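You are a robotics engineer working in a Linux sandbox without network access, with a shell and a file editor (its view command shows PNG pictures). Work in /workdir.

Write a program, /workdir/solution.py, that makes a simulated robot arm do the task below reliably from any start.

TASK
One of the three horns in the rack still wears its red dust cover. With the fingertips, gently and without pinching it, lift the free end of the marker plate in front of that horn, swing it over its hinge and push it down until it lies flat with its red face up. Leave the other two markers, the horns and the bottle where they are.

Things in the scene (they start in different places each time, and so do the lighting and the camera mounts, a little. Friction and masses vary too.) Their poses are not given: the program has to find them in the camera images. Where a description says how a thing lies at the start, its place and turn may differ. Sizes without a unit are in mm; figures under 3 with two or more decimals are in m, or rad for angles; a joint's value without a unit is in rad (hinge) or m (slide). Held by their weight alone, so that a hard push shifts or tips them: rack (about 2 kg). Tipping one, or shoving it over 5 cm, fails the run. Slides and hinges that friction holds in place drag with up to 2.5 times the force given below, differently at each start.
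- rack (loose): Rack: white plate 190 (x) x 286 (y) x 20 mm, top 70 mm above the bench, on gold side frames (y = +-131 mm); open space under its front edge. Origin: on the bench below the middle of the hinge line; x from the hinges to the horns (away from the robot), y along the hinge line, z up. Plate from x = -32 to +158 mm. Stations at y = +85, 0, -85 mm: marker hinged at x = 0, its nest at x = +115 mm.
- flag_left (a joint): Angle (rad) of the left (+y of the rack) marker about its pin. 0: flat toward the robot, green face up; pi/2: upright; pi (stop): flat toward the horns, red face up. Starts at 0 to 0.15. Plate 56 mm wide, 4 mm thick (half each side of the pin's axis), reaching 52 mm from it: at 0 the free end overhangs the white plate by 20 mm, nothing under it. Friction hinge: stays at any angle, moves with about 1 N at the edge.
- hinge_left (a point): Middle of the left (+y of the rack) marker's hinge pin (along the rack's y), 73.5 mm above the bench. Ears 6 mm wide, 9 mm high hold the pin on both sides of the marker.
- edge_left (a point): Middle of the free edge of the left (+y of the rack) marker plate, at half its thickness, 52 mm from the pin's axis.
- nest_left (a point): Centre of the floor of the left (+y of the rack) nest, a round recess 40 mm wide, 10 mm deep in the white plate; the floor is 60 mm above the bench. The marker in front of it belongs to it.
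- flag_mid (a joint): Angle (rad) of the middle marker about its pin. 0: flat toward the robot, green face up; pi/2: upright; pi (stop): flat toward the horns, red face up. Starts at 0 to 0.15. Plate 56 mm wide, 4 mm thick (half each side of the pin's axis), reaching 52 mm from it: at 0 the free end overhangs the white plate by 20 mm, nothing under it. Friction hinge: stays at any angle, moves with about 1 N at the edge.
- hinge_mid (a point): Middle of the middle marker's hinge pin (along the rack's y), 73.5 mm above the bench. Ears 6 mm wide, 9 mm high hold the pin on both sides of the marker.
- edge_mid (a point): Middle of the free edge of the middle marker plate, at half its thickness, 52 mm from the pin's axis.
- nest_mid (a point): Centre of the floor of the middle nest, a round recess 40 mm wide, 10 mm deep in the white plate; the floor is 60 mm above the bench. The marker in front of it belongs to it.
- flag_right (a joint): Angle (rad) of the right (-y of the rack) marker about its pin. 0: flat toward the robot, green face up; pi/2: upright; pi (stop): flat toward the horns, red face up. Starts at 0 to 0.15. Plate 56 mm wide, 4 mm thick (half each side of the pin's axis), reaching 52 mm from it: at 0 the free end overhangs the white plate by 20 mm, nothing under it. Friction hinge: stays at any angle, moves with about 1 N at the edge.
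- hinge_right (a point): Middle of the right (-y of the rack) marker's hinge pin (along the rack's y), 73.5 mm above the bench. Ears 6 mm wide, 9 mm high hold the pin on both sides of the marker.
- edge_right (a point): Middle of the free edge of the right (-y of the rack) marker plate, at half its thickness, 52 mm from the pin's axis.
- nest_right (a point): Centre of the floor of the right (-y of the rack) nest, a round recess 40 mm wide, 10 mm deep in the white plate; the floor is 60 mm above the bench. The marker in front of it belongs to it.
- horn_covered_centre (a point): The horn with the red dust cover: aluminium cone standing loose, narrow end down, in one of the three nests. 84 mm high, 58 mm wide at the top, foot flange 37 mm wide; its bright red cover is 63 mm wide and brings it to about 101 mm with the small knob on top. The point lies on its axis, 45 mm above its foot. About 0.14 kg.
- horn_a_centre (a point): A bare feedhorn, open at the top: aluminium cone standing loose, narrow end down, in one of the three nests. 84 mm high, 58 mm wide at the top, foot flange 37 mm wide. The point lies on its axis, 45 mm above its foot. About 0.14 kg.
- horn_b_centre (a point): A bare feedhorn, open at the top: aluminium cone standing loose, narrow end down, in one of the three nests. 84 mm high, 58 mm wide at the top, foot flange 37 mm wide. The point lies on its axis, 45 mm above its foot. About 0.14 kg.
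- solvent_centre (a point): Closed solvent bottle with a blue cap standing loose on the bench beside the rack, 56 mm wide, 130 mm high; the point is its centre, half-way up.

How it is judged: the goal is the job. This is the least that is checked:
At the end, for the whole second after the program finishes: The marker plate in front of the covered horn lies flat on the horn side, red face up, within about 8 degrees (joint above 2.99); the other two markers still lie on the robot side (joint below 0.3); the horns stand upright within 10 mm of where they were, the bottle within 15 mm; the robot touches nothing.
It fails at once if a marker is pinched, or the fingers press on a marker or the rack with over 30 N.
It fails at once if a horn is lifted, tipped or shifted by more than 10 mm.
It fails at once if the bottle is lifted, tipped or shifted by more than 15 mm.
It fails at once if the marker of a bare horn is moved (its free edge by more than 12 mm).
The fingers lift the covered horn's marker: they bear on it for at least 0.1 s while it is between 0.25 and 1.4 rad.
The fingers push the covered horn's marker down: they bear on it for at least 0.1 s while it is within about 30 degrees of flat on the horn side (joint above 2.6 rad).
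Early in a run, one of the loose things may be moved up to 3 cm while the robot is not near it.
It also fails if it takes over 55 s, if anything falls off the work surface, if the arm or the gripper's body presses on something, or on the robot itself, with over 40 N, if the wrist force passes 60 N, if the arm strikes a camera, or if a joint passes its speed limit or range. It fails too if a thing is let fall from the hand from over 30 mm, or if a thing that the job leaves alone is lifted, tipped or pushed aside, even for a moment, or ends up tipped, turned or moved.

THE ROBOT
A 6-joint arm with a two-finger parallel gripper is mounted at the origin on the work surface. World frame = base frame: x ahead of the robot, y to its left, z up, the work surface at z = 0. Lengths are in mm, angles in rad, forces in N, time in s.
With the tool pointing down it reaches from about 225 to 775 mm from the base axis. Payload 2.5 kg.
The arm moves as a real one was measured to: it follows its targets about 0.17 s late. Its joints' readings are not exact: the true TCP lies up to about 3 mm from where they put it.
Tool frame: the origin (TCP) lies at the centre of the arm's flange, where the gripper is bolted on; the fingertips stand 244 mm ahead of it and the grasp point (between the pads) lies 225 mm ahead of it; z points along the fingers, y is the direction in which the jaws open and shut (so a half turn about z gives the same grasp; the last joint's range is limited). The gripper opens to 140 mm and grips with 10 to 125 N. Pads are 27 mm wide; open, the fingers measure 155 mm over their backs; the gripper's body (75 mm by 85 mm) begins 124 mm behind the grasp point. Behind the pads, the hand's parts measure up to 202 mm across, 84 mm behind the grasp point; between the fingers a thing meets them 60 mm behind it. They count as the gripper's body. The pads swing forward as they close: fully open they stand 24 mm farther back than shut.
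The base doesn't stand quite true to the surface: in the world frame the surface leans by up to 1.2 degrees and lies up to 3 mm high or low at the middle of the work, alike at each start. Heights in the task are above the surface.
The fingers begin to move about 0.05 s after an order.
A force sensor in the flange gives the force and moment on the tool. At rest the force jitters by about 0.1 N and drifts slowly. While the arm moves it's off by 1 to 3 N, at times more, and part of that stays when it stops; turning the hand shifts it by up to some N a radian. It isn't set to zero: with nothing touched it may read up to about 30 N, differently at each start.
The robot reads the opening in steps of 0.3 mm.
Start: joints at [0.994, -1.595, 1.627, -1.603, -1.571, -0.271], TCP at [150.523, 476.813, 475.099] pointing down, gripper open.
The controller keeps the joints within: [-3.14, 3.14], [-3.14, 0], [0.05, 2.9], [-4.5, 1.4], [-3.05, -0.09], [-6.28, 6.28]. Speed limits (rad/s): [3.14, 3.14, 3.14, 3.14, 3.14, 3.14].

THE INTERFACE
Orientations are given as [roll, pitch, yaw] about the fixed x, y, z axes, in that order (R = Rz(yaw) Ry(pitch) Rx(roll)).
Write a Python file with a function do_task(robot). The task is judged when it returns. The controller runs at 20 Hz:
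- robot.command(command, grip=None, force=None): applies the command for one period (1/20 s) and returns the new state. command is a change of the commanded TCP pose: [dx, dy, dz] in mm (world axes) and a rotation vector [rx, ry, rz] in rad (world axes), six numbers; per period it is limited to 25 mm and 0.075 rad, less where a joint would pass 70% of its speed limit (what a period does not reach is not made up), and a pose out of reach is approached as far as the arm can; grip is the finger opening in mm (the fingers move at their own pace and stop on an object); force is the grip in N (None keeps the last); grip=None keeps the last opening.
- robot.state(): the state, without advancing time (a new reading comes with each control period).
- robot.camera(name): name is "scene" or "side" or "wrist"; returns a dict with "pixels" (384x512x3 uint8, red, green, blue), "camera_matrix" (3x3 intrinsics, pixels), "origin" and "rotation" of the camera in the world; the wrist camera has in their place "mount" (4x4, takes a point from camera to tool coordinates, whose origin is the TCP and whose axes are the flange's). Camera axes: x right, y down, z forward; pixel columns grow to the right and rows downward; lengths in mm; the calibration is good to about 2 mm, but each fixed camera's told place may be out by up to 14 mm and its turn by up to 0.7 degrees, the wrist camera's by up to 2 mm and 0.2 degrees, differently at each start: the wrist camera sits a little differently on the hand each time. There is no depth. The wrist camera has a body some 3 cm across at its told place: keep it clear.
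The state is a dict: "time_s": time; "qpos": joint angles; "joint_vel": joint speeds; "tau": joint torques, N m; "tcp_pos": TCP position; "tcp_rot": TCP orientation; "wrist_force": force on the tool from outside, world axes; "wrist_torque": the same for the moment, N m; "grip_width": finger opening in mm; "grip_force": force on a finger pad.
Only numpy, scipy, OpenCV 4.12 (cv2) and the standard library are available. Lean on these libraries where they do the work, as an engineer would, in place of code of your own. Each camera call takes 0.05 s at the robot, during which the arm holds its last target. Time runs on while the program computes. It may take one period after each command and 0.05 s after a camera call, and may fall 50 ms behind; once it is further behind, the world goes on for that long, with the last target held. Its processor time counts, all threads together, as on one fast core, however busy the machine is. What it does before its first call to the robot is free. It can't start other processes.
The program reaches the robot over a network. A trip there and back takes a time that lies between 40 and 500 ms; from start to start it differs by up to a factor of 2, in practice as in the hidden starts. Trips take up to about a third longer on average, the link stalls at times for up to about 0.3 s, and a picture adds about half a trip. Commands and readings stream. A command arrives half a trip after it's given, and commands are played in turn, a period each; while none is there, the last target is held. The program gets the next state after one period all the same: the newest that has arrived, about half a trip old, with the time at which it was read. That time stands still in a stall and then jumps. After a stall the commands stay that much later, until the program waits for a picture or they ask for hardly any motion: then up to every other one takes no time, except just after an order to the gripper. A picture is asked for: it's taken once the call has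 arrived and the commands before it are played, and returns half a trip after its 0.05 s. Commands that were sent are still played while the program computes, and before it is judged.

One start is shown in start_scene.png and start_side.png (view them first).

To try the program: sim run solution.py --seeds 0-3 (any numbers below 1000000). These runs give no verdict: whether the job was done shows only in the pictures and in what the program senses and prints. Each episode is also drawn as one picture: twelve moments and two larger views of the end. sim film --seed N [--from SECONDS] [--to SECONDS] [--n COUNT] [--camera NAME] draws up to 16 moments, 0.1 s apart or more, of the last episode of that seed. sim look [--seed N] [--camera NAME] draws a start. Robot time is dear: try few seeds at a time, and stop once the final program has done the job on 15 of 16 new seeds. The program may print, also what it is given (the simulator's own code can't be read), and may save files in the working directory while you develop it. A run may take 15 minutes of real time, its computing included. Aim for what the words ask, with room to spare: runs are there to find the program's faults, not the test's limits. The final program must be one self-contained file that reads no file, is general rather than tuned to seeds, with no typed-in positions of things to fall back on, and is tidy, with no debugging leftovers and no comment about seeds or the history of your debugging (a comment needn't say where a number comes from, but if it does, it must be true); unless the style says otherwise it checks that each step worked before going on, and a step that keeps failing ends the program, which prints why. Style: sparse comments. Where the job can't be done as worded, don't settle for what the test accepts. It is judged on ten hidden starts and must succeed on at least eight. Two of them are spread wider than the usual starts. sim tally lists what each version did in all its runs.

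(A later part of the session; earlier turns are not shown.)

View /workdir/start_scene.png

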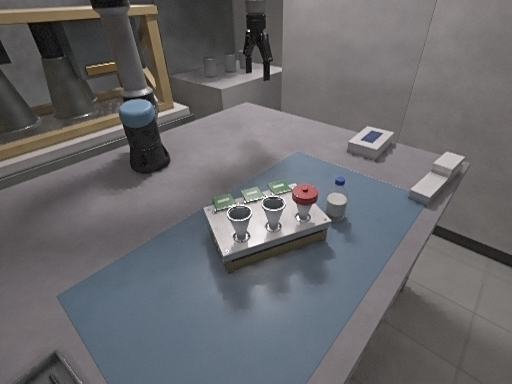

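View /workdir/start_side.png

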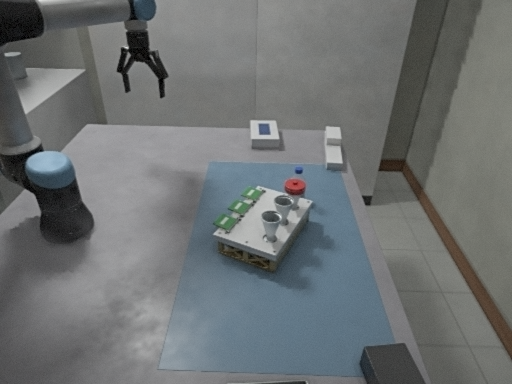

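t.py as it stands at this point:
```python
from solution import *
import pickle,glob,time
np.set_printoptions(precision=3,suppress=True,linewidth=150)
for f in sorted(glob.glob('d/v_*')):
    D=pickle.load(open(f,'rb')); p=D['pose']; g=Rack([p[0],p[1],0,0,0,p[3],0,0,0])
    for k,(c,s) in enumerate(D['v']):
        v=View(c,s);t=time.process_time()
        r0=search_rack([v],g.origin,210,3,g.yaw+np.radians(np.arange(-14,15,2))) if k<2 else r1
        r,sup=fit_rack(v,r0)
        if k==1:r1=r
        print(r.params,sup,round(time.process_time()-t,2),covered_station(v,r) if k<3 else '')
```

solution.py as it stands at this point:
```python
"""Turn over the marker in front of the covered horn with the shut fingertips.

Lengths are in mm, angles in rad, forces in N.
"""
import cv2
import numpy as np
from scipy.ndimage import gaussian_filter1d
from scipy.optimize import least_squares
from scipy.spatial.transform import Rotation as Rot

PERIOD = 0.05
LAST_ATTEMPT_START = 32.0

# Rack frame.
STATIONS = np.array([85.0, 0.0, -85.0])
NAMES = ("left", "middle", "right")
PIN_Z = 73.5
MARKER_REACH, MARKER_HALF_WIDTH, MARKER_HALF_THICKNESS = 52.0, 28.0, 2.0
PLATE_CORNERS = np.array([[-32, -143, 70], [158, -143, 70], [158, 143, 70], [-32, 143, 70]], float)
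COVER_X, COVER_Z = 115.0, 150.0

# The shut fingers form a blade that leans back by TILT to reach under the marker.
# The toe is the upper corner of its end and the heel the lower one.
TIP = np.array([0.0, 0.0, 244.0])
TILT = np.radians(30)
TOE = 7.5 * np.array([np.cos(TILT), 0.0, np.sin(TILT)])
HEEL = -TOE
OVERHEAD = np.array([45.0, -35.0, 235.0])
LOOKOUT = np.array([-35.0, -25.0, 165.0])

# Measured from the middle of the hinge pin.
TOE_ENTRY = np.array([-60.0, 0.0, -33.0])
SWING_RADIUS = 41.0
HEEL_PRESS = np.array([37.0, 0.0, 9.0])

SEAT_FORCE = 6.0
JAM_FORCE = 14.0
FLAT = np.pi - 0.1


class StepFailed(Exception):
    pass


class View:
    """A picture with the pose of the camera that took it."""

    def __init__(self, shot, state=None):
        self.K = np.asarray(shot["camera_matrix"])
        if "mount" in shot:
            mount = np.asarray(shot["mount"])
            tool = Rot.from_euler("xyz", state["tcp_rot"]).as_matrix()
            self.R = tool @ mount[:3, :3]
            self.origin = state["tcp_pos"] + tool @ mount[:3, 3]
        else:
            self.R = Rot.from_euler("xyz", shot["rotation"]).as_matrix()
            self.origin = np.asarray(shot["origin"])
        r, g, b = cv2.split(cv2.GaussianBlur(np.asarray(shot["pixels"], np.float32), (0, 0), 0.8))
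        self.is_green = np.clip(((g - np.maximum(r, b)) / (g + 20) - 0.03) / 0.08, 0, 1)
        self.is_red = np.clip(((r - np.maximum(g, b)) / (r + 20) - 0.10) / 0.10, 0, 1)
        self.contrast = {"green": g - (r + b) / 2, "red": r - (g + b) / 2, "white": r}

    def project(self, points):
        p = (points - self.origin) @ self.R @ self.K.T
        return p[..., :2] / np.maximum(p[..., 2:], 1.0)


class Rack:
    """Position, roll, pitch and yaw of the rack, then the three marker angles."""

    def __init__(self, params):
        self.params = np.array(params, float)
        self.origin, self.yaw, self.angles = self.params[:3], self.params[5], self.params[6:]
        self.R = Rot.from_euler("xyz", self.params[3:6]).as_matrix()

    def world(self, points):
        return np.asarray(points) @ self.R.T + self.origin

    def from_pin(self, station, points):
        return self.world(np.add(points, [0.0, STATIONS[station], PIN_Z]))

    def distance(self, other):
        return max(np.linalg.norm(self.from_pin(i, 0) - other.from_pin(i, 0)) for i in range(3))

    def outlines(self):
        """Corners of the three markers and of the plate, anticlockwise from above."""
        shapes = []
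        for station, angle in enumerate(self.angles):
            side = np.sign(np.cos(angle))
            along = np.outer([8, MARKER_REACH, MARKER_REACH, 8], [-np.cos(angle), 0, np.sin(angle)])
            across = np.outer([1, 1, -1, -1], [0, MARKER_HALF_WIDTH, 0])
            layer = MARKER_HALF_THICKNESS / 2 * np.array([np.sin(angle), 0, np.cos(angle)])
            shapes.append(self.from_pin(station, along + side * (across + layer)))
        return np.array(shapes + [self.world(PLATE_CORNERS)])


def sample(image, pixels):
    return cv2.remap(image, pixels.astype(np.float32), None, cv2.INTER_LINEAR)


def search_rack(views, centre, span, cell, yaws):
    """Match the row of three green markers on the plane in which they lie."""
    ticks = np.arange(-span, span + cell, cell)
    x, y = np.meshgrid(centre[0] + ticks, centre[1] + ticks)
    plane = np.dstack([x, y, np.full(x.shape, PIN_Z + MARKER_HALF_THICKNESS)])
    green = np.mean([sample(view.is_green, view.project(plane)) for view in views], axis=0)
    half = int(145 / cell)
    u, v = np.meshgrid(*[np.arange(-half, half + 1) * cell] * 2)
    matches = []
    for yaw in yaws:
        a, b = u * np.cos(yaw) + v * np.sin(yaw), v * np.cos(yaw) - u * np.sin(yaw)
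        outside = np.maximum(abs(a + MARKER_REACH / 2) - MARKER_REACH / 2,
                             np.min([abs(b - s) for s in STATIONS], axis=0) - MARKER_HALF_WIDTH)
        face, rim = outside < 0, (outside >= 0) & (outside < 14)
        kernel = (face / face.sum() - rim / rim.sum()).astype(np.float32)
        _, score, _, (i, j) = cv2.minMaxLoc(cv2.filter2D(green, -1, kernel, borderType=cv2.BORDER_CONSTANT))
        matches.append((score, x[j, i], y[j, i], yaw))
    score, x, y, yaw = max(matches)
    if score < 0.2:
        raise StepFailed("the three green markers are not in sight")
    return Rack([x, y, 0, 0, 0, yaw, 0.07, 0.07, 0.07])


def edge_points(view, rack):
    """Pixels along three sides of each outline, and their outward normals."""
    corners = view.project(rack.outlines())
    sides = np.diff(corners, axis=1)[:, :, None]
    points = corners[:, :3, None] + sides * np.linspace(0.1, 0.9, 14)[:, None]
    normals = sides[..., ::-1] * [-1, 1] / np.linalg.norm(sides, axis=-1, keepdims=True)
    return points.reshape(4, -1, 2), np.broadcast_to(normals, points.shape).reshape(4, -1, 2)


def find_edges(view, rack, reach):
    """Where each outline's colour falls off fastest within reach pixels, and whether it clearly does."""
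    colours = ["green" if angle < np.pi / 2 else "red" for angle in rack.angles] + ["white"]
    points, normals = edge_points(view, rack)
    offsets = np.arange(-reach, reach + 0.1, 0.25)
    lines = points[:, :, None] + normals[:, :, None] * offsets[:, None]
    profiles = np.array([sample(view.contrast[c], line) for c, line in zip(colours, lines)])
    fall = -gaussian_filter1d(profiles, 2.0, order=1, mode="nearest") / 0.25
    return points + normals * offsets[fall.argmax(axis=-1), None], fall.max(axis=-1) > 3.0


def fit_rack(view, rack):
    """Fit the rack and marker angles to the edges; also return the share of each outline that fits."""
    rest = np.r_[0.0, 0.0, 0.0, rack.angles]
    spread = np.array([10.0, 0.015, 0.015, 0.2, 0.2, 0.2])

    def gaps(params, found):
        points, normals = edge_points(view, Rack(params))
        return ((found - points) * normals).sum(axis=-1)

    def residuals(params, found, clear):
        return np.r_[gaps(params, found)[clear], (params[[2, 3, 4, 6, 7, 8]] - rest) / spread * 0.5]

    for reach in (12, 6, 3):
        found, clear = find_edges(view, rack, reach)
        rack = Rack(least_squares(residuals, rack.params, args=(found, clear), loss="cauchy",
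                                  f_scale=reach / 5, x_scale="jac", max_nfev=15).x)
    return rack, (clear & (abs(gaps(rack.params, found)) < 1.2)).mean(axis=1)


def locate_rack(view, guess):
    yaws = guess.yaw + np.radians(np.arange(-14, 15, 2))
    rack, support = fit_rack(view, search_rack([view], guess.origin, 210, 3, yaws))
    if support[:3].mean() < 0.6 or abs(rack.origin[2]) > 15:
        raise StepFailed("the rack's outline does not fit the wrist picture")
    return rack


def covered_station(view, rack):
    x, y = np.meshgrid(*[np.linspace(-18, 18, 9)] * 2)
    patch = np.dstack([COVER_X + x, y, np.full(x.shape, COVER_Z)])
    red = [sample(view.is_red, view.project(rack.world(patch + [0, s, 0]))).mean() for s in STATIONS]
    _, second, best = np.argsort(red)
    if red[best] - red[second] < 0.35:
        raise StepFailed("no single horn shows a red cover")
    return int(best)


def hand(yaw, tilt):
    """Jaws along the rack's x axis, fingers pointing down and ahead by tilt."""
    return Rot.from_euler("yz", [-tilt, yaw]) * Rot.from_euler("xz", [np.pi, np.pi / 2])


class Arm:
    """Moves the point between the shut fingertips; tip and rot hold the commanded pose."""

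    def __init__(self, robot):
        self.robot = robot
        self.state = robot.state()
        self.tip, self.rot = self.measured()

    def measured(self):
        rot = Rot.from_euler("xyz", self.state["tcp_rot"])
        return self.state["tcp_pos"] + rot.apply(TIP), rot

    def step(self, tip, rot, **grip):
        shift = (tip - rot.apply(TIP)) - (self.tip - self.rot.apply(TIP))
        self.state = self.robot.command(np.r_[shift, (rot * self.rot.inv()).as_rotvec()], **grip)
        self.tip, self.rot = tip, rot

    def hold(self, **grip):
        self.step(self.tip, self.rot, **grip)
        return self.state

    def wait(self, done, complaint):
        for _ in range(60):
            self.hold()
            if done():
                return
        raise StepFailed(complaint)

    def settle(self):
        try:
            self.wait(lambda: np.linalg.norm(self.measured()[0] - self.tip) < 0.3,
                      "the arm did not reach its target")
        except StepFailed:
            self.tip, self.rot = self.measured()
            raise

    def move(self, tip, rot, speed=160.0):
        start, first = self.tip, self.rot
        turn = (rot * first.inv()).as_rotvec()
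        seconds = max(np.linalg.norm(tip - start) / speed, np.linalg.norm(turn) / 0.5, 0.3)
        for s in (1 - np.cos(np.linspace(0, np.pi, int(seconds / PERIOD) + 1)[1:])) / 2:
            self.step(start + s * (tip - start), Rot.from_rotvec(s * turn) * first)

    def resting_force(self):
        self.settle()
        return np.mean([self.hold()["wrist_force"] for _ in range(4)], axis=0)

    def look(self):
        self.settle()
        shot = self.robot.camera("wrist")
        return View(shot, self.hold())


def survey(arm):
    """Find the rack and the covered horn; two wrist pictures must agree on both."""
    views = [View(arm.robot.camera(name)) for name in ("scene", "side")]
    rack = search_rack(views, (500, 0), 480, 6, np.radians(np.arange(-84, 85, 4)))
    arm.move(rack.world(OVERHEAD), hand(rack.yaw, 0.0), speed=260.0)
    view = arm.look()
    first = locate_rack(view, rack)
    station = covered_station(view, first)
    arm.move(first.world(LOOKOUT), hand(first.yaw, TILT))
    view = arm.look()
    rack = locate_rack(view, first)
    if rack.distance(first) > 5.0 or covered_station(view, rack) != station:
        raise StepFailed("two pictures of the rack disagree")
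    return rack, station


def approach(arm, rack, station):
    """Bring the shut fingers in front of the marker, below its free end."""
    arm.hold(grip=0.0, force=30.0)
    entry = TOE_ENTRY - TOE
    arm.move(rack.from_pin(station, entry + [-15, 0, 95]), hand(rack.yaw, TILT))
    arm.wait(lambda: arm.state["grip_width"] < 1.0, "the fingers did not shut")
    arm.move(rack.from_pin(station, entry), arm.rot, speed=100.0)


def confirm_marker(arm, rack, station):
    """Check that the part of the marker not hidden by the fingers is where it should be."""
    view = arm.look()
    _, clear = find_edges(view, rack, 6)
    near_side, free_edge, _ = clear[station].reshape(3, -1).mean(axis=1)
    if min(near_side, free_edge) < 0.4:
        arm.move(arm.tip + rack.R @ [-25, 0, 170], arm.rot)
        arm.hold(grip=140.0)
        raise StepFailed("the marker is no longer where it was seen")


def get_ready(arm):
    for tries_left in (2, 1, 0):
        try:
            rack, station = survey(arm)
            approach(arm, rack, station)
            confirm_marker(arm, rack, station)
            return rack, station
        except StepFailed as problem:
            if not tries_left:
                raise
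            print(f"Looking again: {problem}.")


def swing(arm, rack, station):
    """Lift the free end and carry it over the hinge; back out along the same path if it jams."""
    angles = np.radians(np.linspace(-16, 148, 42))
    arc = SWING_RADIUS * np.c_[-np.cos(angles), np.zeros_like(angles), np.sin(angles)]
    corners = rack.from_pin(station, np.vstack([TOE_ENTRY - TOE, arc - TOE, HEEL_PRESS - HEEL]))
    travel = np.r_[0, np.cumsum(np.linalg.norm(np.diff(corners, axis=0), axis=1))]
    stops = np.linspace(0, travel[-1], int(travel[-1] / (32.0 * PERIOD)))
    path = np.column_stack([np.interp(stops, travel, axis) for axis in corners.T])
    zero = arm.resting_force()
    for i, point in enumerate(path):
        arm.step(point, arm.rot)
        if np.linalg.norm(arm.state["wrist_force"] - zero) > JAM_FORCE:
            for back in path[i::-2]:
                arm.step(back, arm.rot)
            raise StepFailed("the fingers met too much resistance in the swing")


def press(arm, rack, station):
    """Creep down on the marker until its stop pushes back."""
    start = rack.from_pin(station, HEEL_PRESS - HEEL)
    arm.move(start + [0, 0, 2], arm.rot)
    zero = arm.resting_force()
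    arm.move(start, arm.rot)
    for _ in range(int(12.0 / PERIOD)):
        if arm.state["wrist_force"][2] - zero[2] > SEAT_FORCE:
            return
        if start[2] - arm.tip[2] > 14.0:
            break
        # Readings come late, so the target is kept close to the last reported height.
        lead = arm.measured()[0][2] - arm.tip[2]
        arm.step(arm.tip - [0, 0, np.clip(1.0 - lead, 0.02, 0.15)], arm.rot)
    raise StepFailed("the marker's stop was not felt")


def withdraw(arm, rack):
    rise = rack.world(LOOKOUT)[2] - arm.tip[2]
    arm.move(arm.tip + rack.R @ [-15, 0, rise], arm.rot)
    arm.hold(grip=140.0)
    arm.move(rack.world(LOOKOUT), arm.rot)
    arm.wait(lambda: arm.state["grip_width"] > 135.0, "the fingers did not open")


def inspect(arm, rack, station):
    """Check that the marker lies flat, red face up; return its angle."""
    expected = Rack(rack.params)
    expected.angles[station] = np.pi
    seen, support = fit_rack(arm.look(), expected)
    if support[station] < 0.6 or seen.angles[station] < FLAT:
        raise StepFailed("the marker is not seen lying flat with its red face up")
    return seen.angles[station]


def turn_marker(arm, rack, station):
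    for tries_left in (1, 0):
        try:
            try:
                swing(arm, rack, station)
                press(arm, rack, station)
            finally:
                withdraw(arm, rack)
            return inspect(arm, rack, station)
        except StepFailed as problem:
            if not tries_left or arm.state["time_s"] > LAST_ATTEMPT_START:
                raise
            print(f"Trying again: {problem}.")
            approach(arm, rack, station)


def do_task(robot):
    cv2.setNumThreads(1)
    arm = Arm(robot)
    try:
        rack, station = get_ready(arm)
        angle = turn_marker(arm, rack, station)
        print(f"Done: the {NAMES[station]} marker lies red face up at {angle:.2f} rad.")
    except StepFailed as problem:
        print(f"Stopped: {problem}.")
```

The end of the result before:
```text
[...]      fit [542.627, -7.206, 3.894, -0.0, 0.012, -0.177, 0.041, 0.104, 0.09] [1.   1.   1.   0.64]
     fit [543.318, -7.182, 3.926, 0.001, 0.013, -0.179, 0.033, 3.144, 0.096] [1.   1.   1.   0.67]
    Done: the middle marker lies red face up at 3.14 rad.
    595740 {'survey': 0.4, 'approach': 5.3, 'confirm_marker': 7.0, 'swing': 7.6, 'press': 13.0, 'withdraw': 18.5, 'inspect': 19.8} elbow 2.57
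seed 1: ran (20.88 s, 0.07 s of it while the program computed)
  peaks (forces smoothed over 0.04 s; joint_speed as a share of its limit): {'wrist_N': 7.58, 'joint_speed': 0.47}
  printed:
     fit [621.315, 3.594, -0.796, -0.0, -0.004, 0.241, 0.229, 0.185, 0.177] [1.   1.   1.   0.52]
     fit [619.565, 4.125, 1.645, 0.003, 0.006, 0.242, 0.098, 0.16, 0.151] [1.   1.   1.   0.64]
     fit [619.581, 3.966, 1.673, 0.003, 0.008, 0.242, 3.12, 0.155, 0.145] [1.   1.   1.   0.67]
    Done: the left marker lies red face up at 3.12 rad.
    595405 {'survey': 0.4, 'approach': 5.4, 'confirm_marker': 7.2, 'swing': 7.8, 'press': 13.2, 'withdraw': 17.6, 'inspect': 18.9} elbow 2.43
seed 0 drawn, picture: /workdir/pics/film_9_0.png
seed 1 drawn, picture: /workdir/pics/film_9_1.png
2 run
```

```bash
cd /workdir; sim film --seed 0 --from 7.6 --to 14.5 --n 16 --camera wrist; python3 -c "
from solution import *
import pickle
np.set_printoptions(precision=1,suppress=True)
L,S=pickle.load(open('d/run_595740.pk','rb'))
L=[l for l in L if l[0] in('swing','press','withdraw')]
z=L[2][1]['wrist_force']
for p,s in L[::3]: print(p,round(s['time_s'],2),s['tcp_pos']+Rot.from_euler('xyz',s['tcp_rot']).apply(TIP),s['wrist_force']-z,round(s['grip_force'],1),s['grip_width'])
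"; cp $(ls -t pics/*|head -1) m.png
```

View /workdir/m.png

View /workdir/pics/film_9_1.png

```text
picture: /workdir/pics/part_0_0.png
swing 7.63 [477.6   4.5  41.4] [ 0.  -0.2  0.2] 0.0 0.0
swing 7.79 [477.6   4.5  41.4] [ 0.2  0.  -0.4] 0.0 0.0
swing 7.95 [477.6   4.5  41.4] [ 0.2  0.1 -0.1] 0.0 0.0
swing 8.08 [477.7   4.4  41.6] [ 0.1  0.2 -0.3] 0.0 0.0
swing 8.24 [480.    4.   43.9] [-0.9 -0.1  0.2] 0.0 0.0
swing 8.4 [483.3   3.4  47.4] [-1.  -0.2 -0.2] 0.0 0.0
swing 8.54 [486.4   2.9  50.7] [-0.3  0.4 -0.5] 0.0 0.0
swing 8.7 [489.8   2.3  54.2] [-0.7 -0.1 -0.3] 0.0 0.0
swing 8.83 [492.7   1.7  57.2] [-0.9  0.2 -0.7] 0.0 0.0
swing 8.99 [495.7   1.2  60.5] [-7.   0.4 -0.7] 2.8 -0.0
swing 9.13 [496.7   1.   64.3] [-3.9  0.3 -0.9] 1.6 -0.0
swing 9.29 [496.8   1.   69.6] [-0.1 -0.1 -1.8] 0.4 -0.0
swing 9.44 [496.7   1.   74.4] [-1.3  0.3 -0.9] 0.4 -0.0
swing 9.6 [497.2   1.   79.4] [-0.4 -0.5 -0.7] 0.4 -0.0
swing 9.75 [497.9   0.8  83.6] [-1.  -0.7 -1.7] 0.4 -0.0
swing 9.89 [499.2   0.6  87.8] [-1.6 -0.4 -1.4] 0.4 -0.0
swing 10.04 [501.2   0.2  92.2] [-1.4  0.5 -1.7] 0.4 -0.0
swing 10.2 [503.7  -0.2  96.6] [-1.2  0.  -1.9] 0.4 -0.0
swing 10.34 [506.5  -0.7 100.2] [-1.1 -0.2 -1.7] 0.4 -0.0
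swing 10.5 [510.   -1.3 103.8] [-1.   0.3 -1.1] 0.4 -0.0
swing 10.63 [513.2  -1.9 106.5] [-0.6 -0.8 -1.2] 0.5 -0.0
swing 10.79 [517.4  -2.7 109.3] [-2.4 -0.8 -1.2] 0.6 -0.0
swing 10.93 [521.5  -3.5 111.3] [-1.7 -0.8 -1.8] 0.6 -0.0
swing 11.1 [526.5  -4.4 113.1] [-2.2 -1.5 -0.9] 0.6 -0.0
swing 11.24 [531.   -5.2 114.1] [-2.4 -0.8 -0.5] 0.6 -0.0
swing 11.39 [535.7  -6.1 114.5] [-2.2 -0.7  0.5] 0.6 -0.0
swing 11.54 [540.5  -7.  114.5] [-1.8 -0.8  0.2] 0.6 -0.0
swing 11.69 [545.3  -7.8 113.8] [-2.1 -1.   1.5] 0.6 -0.0
swing 11.83 [549.6  -8.6 112.7] [-1.7 -0.8  0.8] 0.6 -0.0
swing 11.97 [553.9  -9.3 111.1] [-1.1 -1.2  1. ] 0.6 0.0
swing 12.14 [558.5 -10.1 108.6] [-0.9 -0.5  1.2] 0.6 0.0
swing 12.3 [562.7 -10.9 105.6] [-1.4  0.2  1.3] 0.5 0.0
swing 12.44 [566.  -11.4 102.5] [-1.   0.5  1.7] 0.5 0.0
swing 12.59 [569.1 -12.   98.9] [-0.6  0.4  1.5] 0.5 0.0
swing 12.73 [572.  -12.5  95.5] [-2.5  0.2  0.4] 0.5 -0.0
swing 12.89 [576.4 -13.2  93.3] [-2.5 -0.   0.8] 0.6 0.0
press 13.04 [580.8 -14.   91.6] [-1.6  0.1  1.2] 0.5 0.0
press 13.18 [584.5 -14.7  90.3] [-1.7  0.4  0.7] 0.5 0.0
press 13.33 [586.1 -15.   90.7] [-1.3 -0.1 -0.3] 0.0 0.0
press 13.48 [586.4 -15.   91.4] [-1.6  0.4 -0.2] 0.0 0.0
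press 13.64 [586.4 -15.   91.6] [-1.2 -0.2 -0.5] 0.0 0.0
press 13.79 [586.4 -15.   91.6] [-1.5  0.1 -0.4] 0.0 0.0
press 13.94 [586.5 -15.   91.6] [-1.6  0.1 -0.1] 0.0 0.0
press 14.09 [586.5 -15.   90.6] [-1.2  0.1 -0.2] 0.0 0.0
press 14.22 [586.5 -15.1  90. ] [-0.8  0.6  1. ] 0.5 -0.0
press 14.39 [586.6 -15.1  89.7] [-0.7  0.2  1. ] 0.5 -0.0
press 14.53 [586.6 -15.1  89.4] [ 0.2 -0.   1.6] 0.5 -0.0
press 14.69 [586.6 -15.1  89.1] [-0.1 -0.   1.1] 0.5 -0.0
press 14.85 [586.6 -15.1  88.7] [ 0.1 -0.4  1.2] 0.5 -0.0
press 14.99 [586.6 -15.1  88.4] [ 0.5 -0.   1.1] 0.5 -0.0
press 15.14 [586.6 -15.1  88.1] [-0.2  0.1  1. ] 0.5 -0.0
press 15.29 [586.6 -15.1  87.8] [0.  0.1 1.3] 0.5 -0.0
press 15.44 [586.6 -15.1  87.4] [-0.1 -0.4  1.3] 0.5 -0.0
press 15.58 [586.6 -15.1  87.1] [ 0.3 -0.5  1.1] 0.5 -0.0
press 15.74 [586.6 -15.1  86.8] [ 0.7 -0.3  1.2] 0.5 -0.0
press 15.89 [586.6 -15.1  86.5] [ 0.5 -0.2  1.2] 0.5 -0.0
press 16.03 [586.6 -15.1  86.2] [ 0.5 -0.1  1.3] 0.5 -0.0
press 16.2 [586.6 -15.1  85.8] [ 0.5 -0.1  0.9] 0.5 -0.0
press 16.32 [586.6 -15.1  85.5] [ 0.  -0.   1.5] 0.5 -0.0
press 16.48 [586.6 -15.1  85.2] [ 0.6 -0.2  1.2] 0.5 -0.0
press 16.65 [586.6 -15.1  84.8] [0.4 0.2 1.3] 0.5 -0.0
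press 16.79 [586.6 -15.1  84.5] [ 0.3 -0.2  0.5] 0.5 -0.0
press 16.94 [586.6 -15.1  84.1] [ 0.2 -0.2  1. ] 0.5 -0.0
press 17.09 [586.6 -15.1  83.7] [ 0.7 -0.1  1.7] 0.5 -0.0
press 17.25 [586.6 -15.1  83.4] [-0.1  0.1  1.2] 0.5 -0.0
press 17.38 [586.7 -15.1  83.1] [ 0.8 -0.4  1.1] 0.5 -0.0
press 17.53 [586.6 -15.1  82.7] [ 0.6 -0.6  0.4] 0.5 -0.0
press 17.68 [586.6 -15.1  82.4] [-0.1 -0.3  0.7] 0.5 -0.0
press 17.84 [586.6 -15.1  82. ] [0.2 0.1 0.9] 0.5 -0.0
press 17.99 [586.6 -15.1  81.6] [0.6 0.  1.2] 0.5 -0.0
press 18.15 [586.6 -15.1  81.3] [ 0.9 -0.2  1.2] 0.5 -0.0
press 18.29 [586.7 -15.1  81. ] [0.  0.1 2.4] 1.2 -0.0
press 18.38 [586.7 -15.1  80.9] [-1.5  0.3  4.1] 2.0 -0.0
withdraw 18.59 [586.8 -15.1  80.7] [-4.   0.5  7.4] 3.4 -0.0
withdraw 18.74 [586.1 -15.   82.1] [-0.6 -0.4 -1. ] 0.0 -0.0
withdraw 18.9 [583.2 -14.5 100.4] [ 0.2  0.3 -1.9] 0.0 -0.0
withdraw 19.04 [579.3 -13.8 130.9] [-1.  -0.7  0. ] 0.0 -0.0
withdraw 19.19 [575.3 -13.1 157.7] [-1.6  0.4  1. ] 0.0 -0.0
withdraw 19.34 [571.  -13.2 167.3] [ 0.7  0.1 -1.2] 0.0 34.974
withdraw 19.5 [548.1 -17.8 169.3] [ 0.5  0.5 -0.1] 0.0 74.385
withdraw 19.64 [520.6 -23.4 169.8] [-2.   0.8  0.3] 0.0 109.881
```

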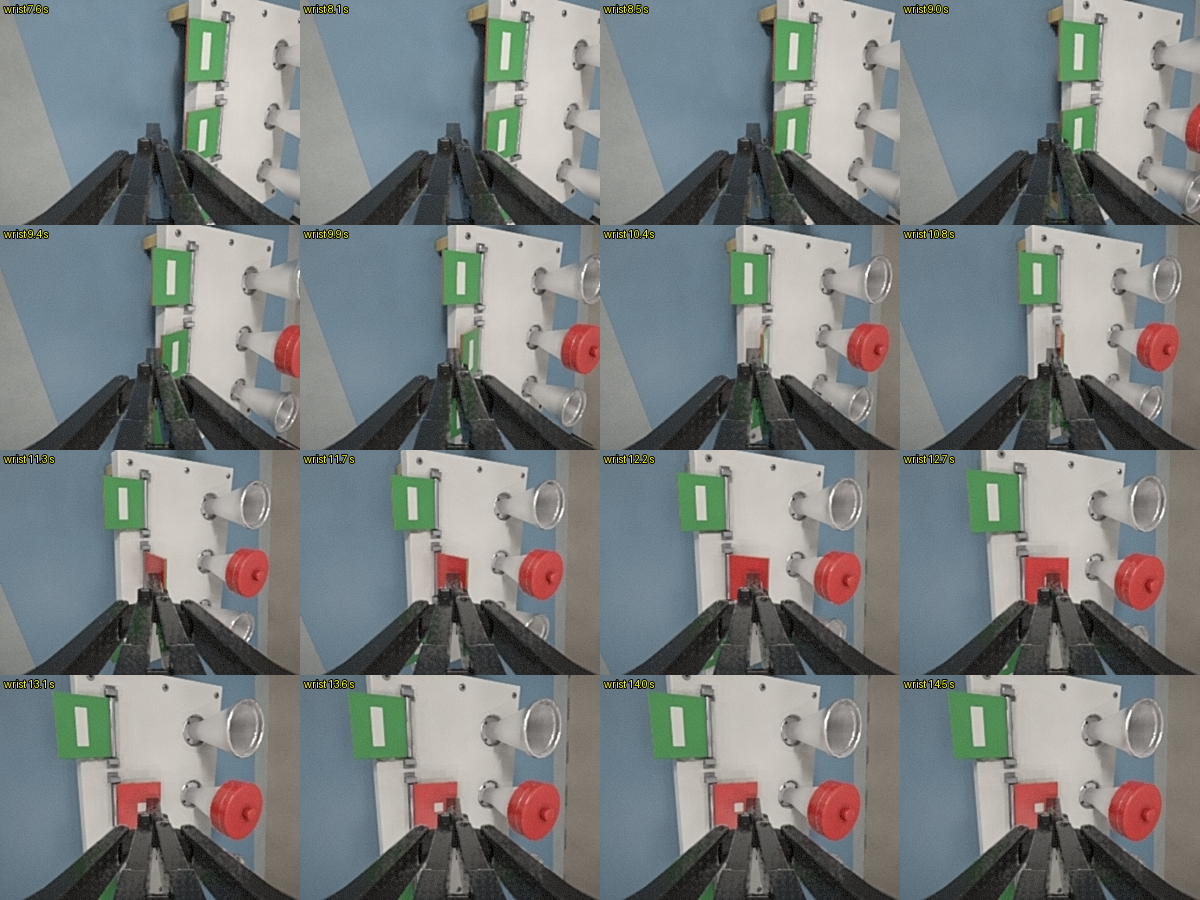

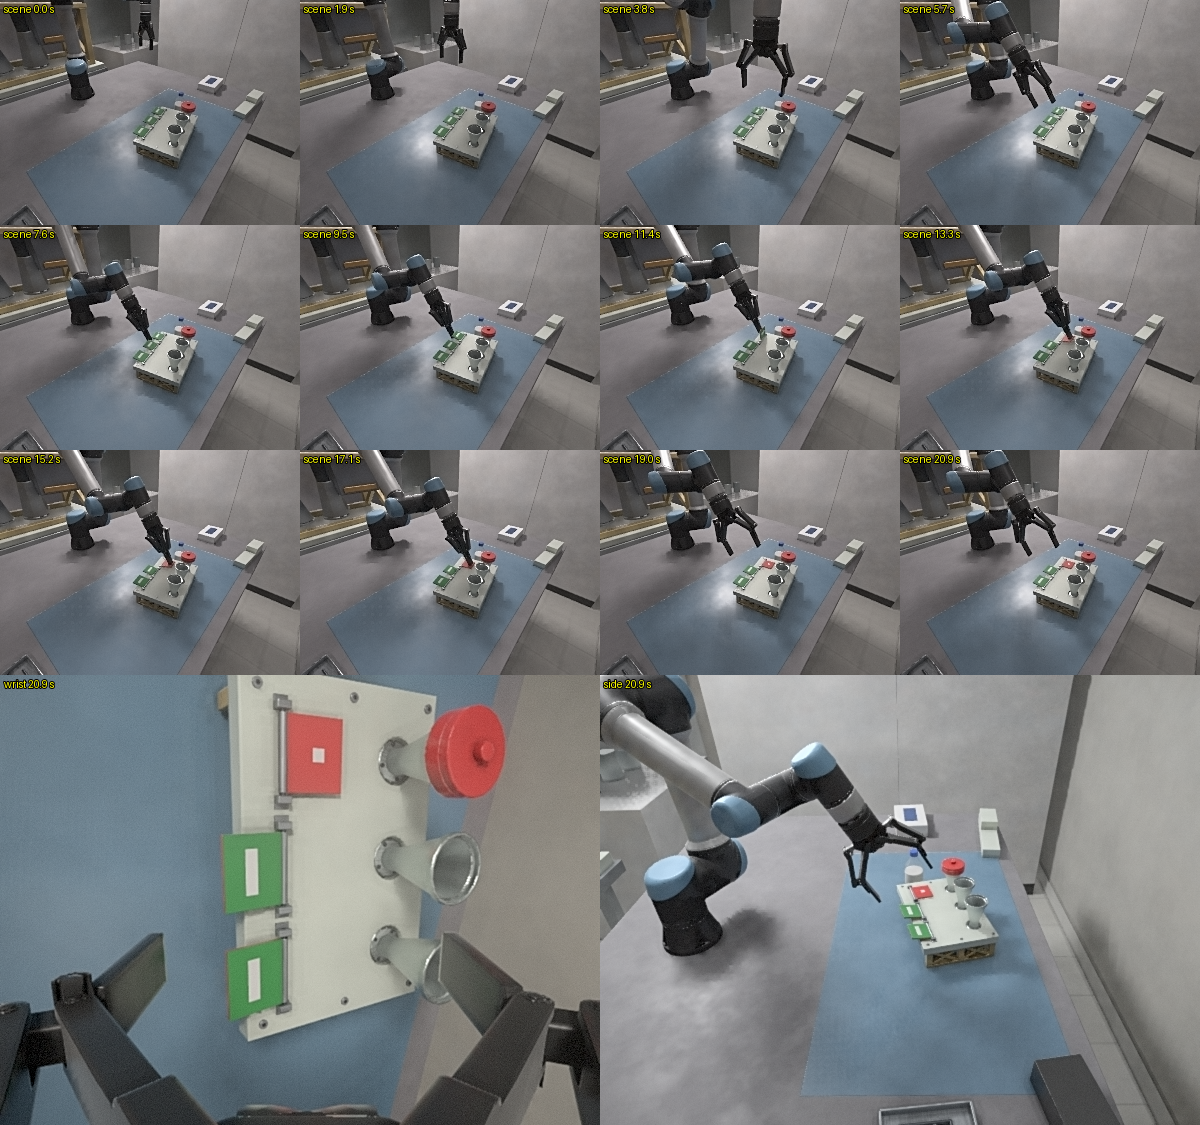

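```bash
cd /workdir; python3 - <<'E'
s=open('solution.py').read()
def R(a,b):
    global s
    assert s.count(a)==1,a
    s=s.replace(a,b)
R("LAST_ATTEMPT_START = 32.0\n","LATEST_RETRY, LATEST_PRESS = 31.0, 48.0\n")
R("[-60.0, 0.0, -33.0])\nSWING_RADIUS = 41.0","[-58.0, 0.0, -28.0])\nSWING_RADIUS = 42.0")
R("np.linspace(-16, 148, 42)","np.linspace(0, 148, 38)")
R("""    corners = rack.from_pin(station, np.vstack([TOE_ENTRY - TOE, arc - TOE, HEEL_PRESS - HEEL]))
""","""    # The toe meets the marker going straight up: moving forward would wedge it against its pin.
    toe = np.vstack([TOE_ENTRY, [-SWING_RADIUS, 0, TOE_ENTRY[2]], arc])
    corners = rack.from_pin(station, np.vstack([toe - TOE, HEEL_PRESS - HEEL]))
""")
R("""    for _ in range(int(12.0 / PERIOD)):
""","""    while start[2] - arm.tip[2] < 14.0 and arm.state["time_s"] < LATEST_PRESS:
""")
R("""        if start[2] - arm.tip[2] > 14.0:
            break
""","")
R("""    arm.hold(grip=140.0)
    arm.move(rack.world(LOOKOUT), arm.rot)
""","""    arm.move(rack.world(LOOKOUT), arm.rot)
    arm.hold(grip=140.0)
""")
R("""        arm.move(arm.tip + rack.R @ [-25, 0, 170], arm.rot)
        arm.hold(grip=140.0)
""","        withdraw(arm, rack)\n")
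R("turn) / 0.5,","turn) / 0.35,")
R("speed=260.0","speed=210.0")
R("speed=160.0","speed=130.0")
R('''"""Check that the marker lies flat, red face up; return its angle."""''','''"""Check that the marker lies flat, red face up; return the angles of all three."""''')
R("    return seen.angles[station]\n","    return seen.angles\n")
R("""        angle = turn_marker(arm, rack, station)
        print(f"Done: the {NAMES[station]} marker lies red face up at {angle:.2f} rad.")""","""        angles = turn_marker(arm, rack, station)
        if np.delete(angles, station).max() > RAISED:
            raise StepFailed("a bare horn's marker is raised")
        print(f"Done: the {NAMES[station]} marker lies red face up at {angles[station]:.2f} rad.")""")
R("FLAT = np.pi - 0.1\n","FLAT = np.pi - 0.1\nRAISED = 0.3\n")
open('solution.py','w').write(s)
E
cat >> wrap.py <<'E'
    for ph in('swing','press'):
        F=np.array([s['wrist_force'] for p,s in LOG if p==ph])
        if len(F): print(' ',ph,'peak',np.linalg.norm(F-F[2],axis=1).max().round(1))
E
cat solution.py wrap.py > dbg.py; sim run dbg.py --seeds 0,2,5,7
cat > k.py <<'E'
from solution import *
import pickle
def fk(q):
    T=np.eye(4);Ts=[]
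    for t,d,a,al in zip(q,[162.5,0,0,133.3,99.7,99.6],[0,-425,-392.2,0,0,0],[np.pi/2,0,0,np.pi/2,-np.pi/2,0]):
        c,s,ca,sa=np.cos(t),np.sin(t),np.cos(al),np.sin(al)
        T=T@np.array([[c,-s*ca,s*sa,a*c],[s,c*ca,-c*sa,a*s],[0,sa,ca,d],[0,0,0,1]])
    return np.diag([-1,-1,1,1])@T
print(fk([0.9937,-1.5945,1.6272,-1.6035,-1.5708,-0.2713])[:3,3])
for x in(420,450,490):
  m=[]
  for y in(-140,0,140):
    for yaw in(-.8,-.4,0,.4,.8):
      for st in(0,2):
        r=Rack([x,y,0,0,0,yaw,0,0,0]);R=hand(yaw,TILT);p=r.from_pin(st,TOE_ENTRY-TOE)-R.apply(TIP)
        f=lambda q:(lambda T:np.r_[T[:3,3]-p,200*(Rot.from_matrix(T[:3,:3])*R.inv()).as_rotvec()])(fk(q))
        o=least_squares(f,[-.29,-1.84,2.59,-2.85,-1.53,-1.64]);m.append((round(o.x[2],2),y,yaw,st,round(o.cost)))
  print(x,[tuple(map(float,k)) for k in sorted(m)[-4:]])
L,S=pickle.load(open('d/run_595740.pk','rb'))
r=locate_rack(View(*S[3][1:]),Rack([540,0,0,0,0,-.2,0,0,0]));v=View(*S[4][1:])
for d in([0,0],[2,2],[8,0],[-8,0],[0,8],[0,-8],[20,0],[-20,0],[0,25],[0,-25]):
    q=Rack(r.params+np.r_[r.R[:2,:2]@d,np.zeros(7)]);print(d,find_edges(v,q,6)[1][1].reshape(3,-1).mean(1).round(2))
E
python3 k.py
```

```text
seed 0: ran (23.27 s, 0.07 s of it while the program computed)
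  peaks (forces smoothed over 0.04 s; joint_speed as a share of its limit): {'wrist_N': 8.9, 'joint_speed': 0.29}
  printed:
     fit [543.722, -6.685, 4.095, 0.013, 0.013, -0.178, -0.039, 0.039, 0.058] [1.   1.   1.   0.62]
     fit [542.632, -7.143, 3.892, 0.001, 0.012, -0.178, 0.037, 0.105, 0.094] [1.   1.   1.   0.62]
     fit [542.506, -7.096, 3.958, 0.001, 0.013, -0.179, 0.035, 3.145, 0.095] [1.   1.   1.   0.64]
    Done: the middle marker lies red face up at 3.15 rad.
    595740 {'survey': 0.4, 'approach': 6.3, 'confirm_marker': 8.0, 'swing': 8.6, 'press': 14.1, 'withdraw': 19.7, 'inspect': 21.6} elbow 2.56
      swing peak 3.2
      press peak 5.8
seed 2: ran (25.23 s, 0.07 s of it while the program computed)
  peaks (forces smoothed over 0.04 s; joint_speed as a share of its limit): {'wrist_N': 8.92, 'joint_speed': 0.3}
  printed:
     fit [511.511, -130.188, 0.861, 0.009, 0.007, -0.062, 0.051, 0.102, 0.108] [1.   1.   1.   0.86]
     fit [509.918, -130.519, 2.373, 0.002, 0.009, -0.062, 0.091, 0.141, 0.116] [1.   1.   1.   0.62]
     fit [509.958, -130.497, 2.359, 0.003, 0.009, -0.063, 0.088, 3.138, 0.123] [1.   1.   1.   0.64]
    Done: the middle marker lies red face up at 3.14 rad.
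    595005 {'survey': 0.6, 'approach': 7.0, 'confirm_marker': 8.8, 'swing': 9.5, 'press': 15.0, 'withdraw': 21.6, 'inspect': 23.5} elbow 2.59
      swing peak 3.5
      press peak 5.2
seed 5: ran (17.27 s, 0.17 s of it while the program computed)
  peaks (forces smoothed over 0.04 s; joint_speed as a share of its limit): {'wrist_N': 1.17, 'joint_speed': 0.27}
  printed:
     fit [517.356, 136.243, 7.473, 0.036, -0.001, -0.407, -0.096, -0.024, -0.035] [1.   1.   1.   0.57]
     fit [514.649, 134.779, 4.227, 0.003, 0.013, -0.406, 0.067, 0.142, 0.007] [1.   1.   1.   0.62]
    Looking again: two pictures of the rack disagree.
     fit [517.108, 136.24, 7.284, 0.034, -0.001, -0.406, -0.104, -0.027, -0.034] [1.  1.  1.  0.6]
     fit [514.547, 134.888, 4.414, 0.003, 0.016, -0.406, 0.056, 0.134, 0.003] [1.   1.   1.   0.64]
    Looking again: two pictures of the rack disagree.
     fit [517.219, 136.162, 7.148, 0.033, -0.002, -0.406, -0.09, -0.022, -0.027] [1.   1.   1.   0.62]
     fit [514.709, 134.771, 4.223, 0.002, 0.013, -0.406, 0.065, 0.141, 0.009] [1.   1.   1.   0.64]
    Stopped: two pictures of the rack disagree.
    573451 {'survey': 0.6} elbow 2.22
seed 7: ran (16.96 s, 0.19 s of it while the program computed)
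  peaks (forces smoothed over 0.04 s; joint_speed as a share of its limit): {'wrist_N': 1.59, 'joint_speed': 0.29}
  printed:
     fit [606.595, 56.37, 3.374, 0.01, 0.013, -0.635, 0.071, 0.004, 0.006] [1.   1.   1.   0.74]
     fit [604.608, 56.816, 3.011, -0.002, 0.013, -0.634, 0.111, 0.022, 0.007] [1.   1.   1.   0.67]
    Looking again: no single horn shows a red cover.
     fit [615.983, 53.063, 8.031, 0.042, -0.136, -0.626, -0.072, 0.011, 0.121] [0.98 1.   1.   0.33]
     fit [604.587, 57.134, 3.173, -0.0, 0.014, -0.634, 0.101, 0.014, 0.007] [1.   1.   1.   0.67]
    Looking again: two pictures of the rack disagree.
     fit [615.694, 53.332, 8.262, 0.042, -0.128, -0.625, -0.075, 0.011, 0.114] [1.   1.   1.   0.31]
     fit [604.622, 57.111, 3.165, -0.0, 0.015, -0.635, 0.098, 0.014, 0.008] [1.   1.   1.   0.67]
    Stopped: two pictures of the rack disagree.
    576417 {'survey': 0.4} elbow 2.06
seed 0 drawn, picture: /workdir/pics/film_13_0.png
seed 2 drawn, picture: /workdir/pics/film_13_2.png
seed 5 drawn, picture: /workdir/pics/film_13_5.png
seed 7 drawn, picture: /workdir/pics/film_13_7.png
4 run
[151.05527881 476.34712932 474.95832116]
420 [(2.8, 0.0, 0.0, 0.0, 0.0), (2.81, -140.0, -0.8, 2.0, 0.0), (2.81, 140.0, 0.0, 2.0, 0.0), (2.83, 0.0, -0.4, 2.0, 0.0)]
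450 [(2.75, 0.0, 0.0, 0.0, 0.0), (2.76, -140.0, -0.8, 2.0, 0.0), (2.76, 140.0, 0.0, 2.0, 0.0), (2.8, 0.0, -0.4, 2.0, 0.0)]
490 [(2.68, -140.0, 0.0, 0.0, 0.0), (2.69, 140.0, 0.0, 2.0, 0.0), (2.7, 0.0, 0.4, 0.0, 0.0), (2.73, 0.0, -0.4, 2.0, 0.0)]
[0, 0] [1.   0.79 0.29]
[2, 2] [1.   0.86 0.43]
[8, 0] [1.  0.  0.5]
[-8, 0] [0.93 0.   0.07]
[0, 8] [0.   0.86 0.29]
[0, -8] [0.   0.64 0.  ]
[20, 0] [0.71 0.93 0.64]
[-20, 0] [0.5 0.  0. ]
[0, 25] [0.   0.57 0.21]
[0, -25] [0.14 0.29 0.  ]
```

```bash
cd /workdir; cat > v.py <<'E'
from solution import *
import pickle,sys
rows=[]
for k in sys.argv[1:]:
    L,S=pickle.load(open(f'd/run_{k}.pk','rb'))
    g=search_rack([View(S[0][1]),View(S[1][1])],(500,0),480,6,np.radians(np.arange(-84,85,4)))
    W=[s for s in S if s[0]=='wrist'][:3];row=[]
    for _,c,s in W:
        v=View(c,s);im=c['pixels'].copy()
        try:
            r=locate_rack(v,g);f,cl=find_edges(v,r,3)
            for o in v.project(r.outlines()):cv2.polylines(im,[o.round().astype(int)],1,(255,255,0))
            for p in f[cl]:cv2.circle(im,p.round().astype(int),1,(255,0,255),-1)
        except StepFailed as e:print(e)
        row.append(im)
    rows.append(np.hstack(row))
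cv2.imwrite('m.png',np.vstack(rows)[...,::-1])
E
python3 v.py 573451 576417
```

View /workdir/m.png

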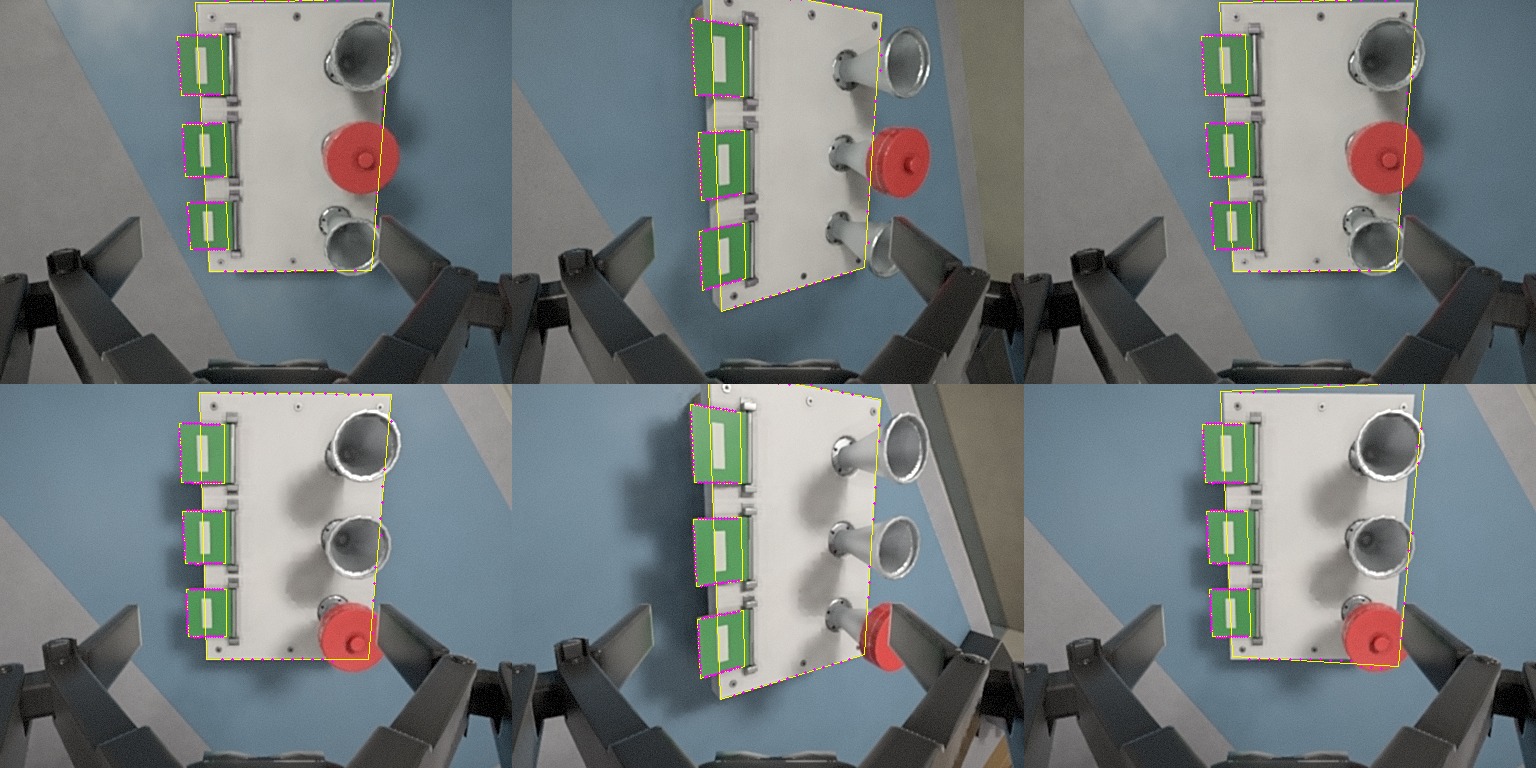

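```bash
cd /workdir; python3 - <<'E'
s=open('solution.py').read()
def R(a,b):
    global s
    assert s.count(a)==1,a
    s=s.replace(a,b)
R("[45.0, -35.0, 235.0]","[58.0, -15.0, 255.0]")
R("[-35.0, -25.0, 165.0]","[-40.0, -5.0, 175.0]")
R("""    return points + normals * offsets[fall.argmax(axis=-1), None], fall.max(axis=-1) > 3.0
""","""    in_frame = ((lines > 0) & (lines < view.size - 1)).all(axis=(2, 3))
    return points + normals * offsets[fall.argmax(axis=-1), None], in_frame & (fall.max(axis=-1) > 3.0)
""")
R("        self.is_green =","        self.size = np.array(r.shape[::-1])\n        self.is_green =")
R("""    def residuals(params, found, clear):
        return np.r_[gaps(params, found)[clear], (params[[2, 3, 4, 6, 7, 8]] - rest) / spread * 0.5]
""","""    def residuals(params, found, clear, scale):
        saturated = scale * np.arctan(gaps(params, found)[clear] / scale)
        return np.r_[saturated, (params[[2, 3, 4, 6, 7, 8]] - rest) / spread]
""")
R("[10.0, 0.015, 0.015, 0.2, 0.2, 0.2]","[10.0, 0.01, 0.01, 0.3, 0.3, 0.3]")
R("""args=(found, clear), loss="cauchy",
                                  f_scale=reach / 5, x_scale""","""args=(found, clear, reach / 3),
                                  x_scale""")
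R("two wrist pictures must agree on both","two wrist pictures must agree on the rack's place")
R(" > 5.0 or covered_station(view, rack) != station:"," > 8.0:")
R("min(near_side, free_edge) < 0.4","near_side < 0.8 or free_edge < 0.4")
open('solution.py','w').write(s)
E
cat > t.py <<'E'
from solution import *
import pickle,glob
np.set_printoptions(precision=3,suppress=True,linewidth=150)
for f in glob.glob('d/run_*'):
    L,S=pickle.load(open(f,'rb'));print(f)
    g=search_rack([View(S[0][1]),View(S[1][1])],(500,0),480,6,np.radians(np.arange(-84,85,4)))
    W=[s for s in S if s[0]=='wrist']
    for _,c,s in (W[:4] if len(W)>4 else W[:2]):
        r=locate_rack(View(c,s),g);print(r.params,round(r.distance(g),1));g=r
E
python3 t.py; cat solution.py wrap.py > dbg.py; sim run dbg.py --seeds 5,7
```

```text
d/run_573451.pk
[516.456 134.513   3.427   0.008   0.004  -0.408   0.066   0.119   0.01 ] 20.4
[514.783 134.668   3.971   0.001   0.01   -0.405   0.082   0.153   0.017] 1.5
[516.48  134.638   3.572   0.01    0.003  -0.409   0.057   0.125   0.011] 1.5
[514.826 134.576   3.892   0.      0.009  -0.405   0.086   0.154   0.017] 1.5
d/run_595405.pk
[620.912   4.031   0.472   0.005   0.003   0.242   0.142   0.166   0.156] 5.8
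[619.596   4.108   1.529   0.002   0.005   0.242   0.106   0.166   0.157] 1.8
d/run_576417.pk
[606.877  55.934   2.885   0.007   0.006  -0.634   0.098   0.026   0.02 ] 20.7
[604.639  56.736   2.663  -0.002   0.009  -0.633   0.129   0.039   0.022] 2.4
[606.587  56.123   2.779   0.005   0.007  -0.634   0.092   0.025   0.01 ] 2.0
[604.68   56.91    2.595  -0.002   0.009  -0.634   0.125   0.039   0.025] 2.0
d/run_595740.pk
[544.421  -7.14    3.096   0.009   0.004  -0.179   0.015   0.089   0.09 ] 14.1
[542.772  -7.303   3.544  -0.001   0.008  -0.178   0.057   0.118   0.103] 1.7
d/run_595005.pk
[ 511.73  -130.344    0.552    0.006    0.003   -0.062    0.063    0.117    0.115] 12.8
[ 510.022 -130.611    2.02     0.001    0.005   -0.062    0.109    0.156    0.127] 2.5
seed 5: ran (24.83 s, 0.06 s of it while the program computed)
  peaks (forces smoothed over 0.04 s; joint_speed as a share of its limit): {'wrist_N': 6.79, 'joint_speed': 0.28}
  printed:
     fit [516.486, 134.589, 3.363, 0.009, 0.005, -0.407, 0.038, 0.127, 0.006] [1.   1.   1.   0.81]
     fit [514.876, 135.028, 4.275, 0.005, 0.012, -0.406, 0.065, 0.145, 0.012] [1.   1.   1.   0.81]
     fit [514.841, 135.062, 4.273, 0.005, 0.013, -0.407, 0.063, 3.146, 0.013] [1.   1.   1.   0.81]
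    Done: the middle marker lies red face up at 3.15 rad.
    573451 {'survey': 0.6, 'approach': 6.2, 'confirm_marker': 8.0, 'swing': 8.7, 'press': 14.2, 'withdraw': 21.1, 'inspect': 23.1} elbow 2.41
      swing peak 4.1
      press peak 5.8
seed 7: ran (23.63 s, 0.06 s of it while the program computed)
  peaks (forces smoothed over 0.04 s; joint_speed as a share of its limit): {'wrist_N': 7.96, 'joint_speed': 0.29}
  printed:
     fit [607.102, 55.592, 2.826, 0.005, 0.003, -0.633, 0.093, 0.015, 0.015] [1.   1.   1.   0.74]
     fit [604.842, 56.876, 2.833, -0.001, 0.011, -0.634, 0.121, 0.028, 0.018] [1.   1.   1.   0.81]
     fit [605.041, 56.817, 2.982, -0.0, 0.009, -0.633, 0.116, 0.025, 3.152] [1.   1.   1.   0.86]
    Done: the right marker lies red face up at 3.15 rad.
    576417 {'survey': 0.4, 'approach': 6.3, 'confirm_marker': 8.1, 'swing': 8.7, 'press': 14.2, 'withdraw': 19.6, 'inspect': 21.9} elbow 2.38
      swing peak 3.1
      press peak 4.8
seed 5 drawn, picture: /workdir/pics/film_15_5.png
seed 7 drawn, picture: /workdir/pics/film_15_7.png
2 run
```

```bash
cd /workdir; python3 - <<'E'
s=open('solution.py').read()
s=s[:s.index('def inspect')]+'''def inspect(arm, rack, station):
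    """Measure the rack again; also return whether the marker lies flat with its red face up."""
    expected = Rack(rack.params)
    expected.angles[station] = np.pi
    seen, support = fit_rack(arm.look(), expected)
    others = [i for i in range(3) if i != station]
    if support[others].min() < 0.4 or seen.angles[others].max() > RAISED:
        raise StepFailed("the other two markers are not seen lying green face up")
    return seen, support[station] > 0.6 and seen.angles[station] > FLAT


def turn_marker(arm, rack, station):
    for tries_left in (1, 0):
        try:
            swing(arm, rack, station)
            press(arm, rack, station)
        except StepFailed as problem:
            print(f"Backing off: {problem}.")
        withdraw(arm, rack)
        rack, flat = inspect(arm, rack, station)
        if flat:
            return rack.angles[station]
        if not tries_left or arm.state["time_s"] > LATEST_RETRY:
            raise StepFailed("the marker is not seen lying flat with its red face up")
        print("Trying again: the marker is not flat yet.")
        approach(arm, rack, station)


def do_task(robot):
    cv2.setNumThreads(1)
    arm = Arm(robot)
    try:
        rack, station = get_ready(arm)
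        angle = turn_marker(arm, rack, station)
        print(f"Done: the {NAMES[station]} marker lies red face up at {angle:.2f} rad.")
    except StepFailed as problem:
        print(f"Stopped: {problem}.")
'''
open('solution.py','w').write(s)
E
cat solution.py - wrap.py > inj1.py <<'E'
_p=press;_c=[0]
def press(*a):
    _c[0]+=1
    if _c[0]>1:_p(*a)
E
cat solution.py - wrap.py > inj2.py <<'E'
_s=survey;_c=[0]
def survey(a):
    _c[0]+=1;r,s=_s(a)
    return (Rack(r.params+np.r_[-15,15,np.zeros(7)]) if _c[0]==1 else r),s
E
sim run inj1.py --seeds 3; sim run inj2.py --seeds 4
```

```text
seed 3: ran (35.13 s, 0.06 s of it while the program computed)
  peaks (forces smoothed over 0.04 s; joint_speed as a share of its limit): {'wrist_N': 9.39, 'joint_speed': 0.3}
  printed:
     fit [495.967, 19.57, 4.115, 0.01, -0.0, 0.128, 0.141, 0.075, 0.06] [1.   1.   1.   0.81]
     fit [494.143, 19.152, 5.327, 0.006, 0.006, 0.128, 0.156, 0.05, 0.051] [1.   1.   1.   0.83]
     fit [494.212, 19.093, 5.32, 0.004, 0.004, 0.129, 0.17, 0.059, 2.875] [1.   1.   1.   0.86]
    Trying again: the marker is not flat yet.
     fit [494.275, 19.217, 5.246, 0.006, 0.004, 0.129, 0.168, 0.061, 3.145] [1.   1.   1.   0.83]
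    Done: the right marker lies red face up at 3.15 rad.
    575176 {'survey': 0.5, 'approach': 6.5, 'confirm_marker': 8.3, 'swing': 9.1, 'withdraw': 14.6, 'inspect': 17.0, 'press': 25.0} elbow 2.61
      swing peak 2.3
      press peak 7.2
seed 3 drawn, picture: /workdir/pics/film_16_3.png
1 run
seed 4: ran (34.33 s, 0.12 s of it while the program computed)
  peaks (forces smoothed over 0.04 s; joint_speed as a share of its limit): {'wrist_N': 7.01, 'joint_speed': 0.34}
  printed:
     fit [591.821, -2.404, 0.031, 0.007, 0.003, -0.118, 0.099, 0.095, 0.025] [1.   1.   1.   0.76]
     fit [591.062, -2.488, 1.518, 0.002, 0.008, -0.117, 0.152, 0.104, 0.014] [1.   1.   1.   0.81]
    Looking again: the marker is no longer where it was seen.
     fit [591.73, -2.396, -0.024, 0.006, 0.002, -0.117, 0.101, 0.109, 0.027] [1.   1.   1.   0.79]
     fit [591.178, -2.496, 1.566, 0.001, 0.008, -0.117, 0.15, 0.1, 0.011] [1.   1.   1.   0.86]
     fit [591.023, -2.448, 1.519, 0.003, 0.009, -0.118, 3.145, 0.104, 0.02] [1.   1.   1.   0.83]
    Done: the left marker lies red face up at 3.14 rad.
    610531 {'survey': 0.4, 'approach': 6.7, 'confirm_marker': 8.7, 'withdraw': 9.3, 'swing': 19.1, 'press': 24.5, 'inspect': 32.7} elbow 2.42
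      swing peak 3.0
      press peak 4.6
seed 4 drawn, picture: /workdir/pics/film_17_4.png
1 run
```

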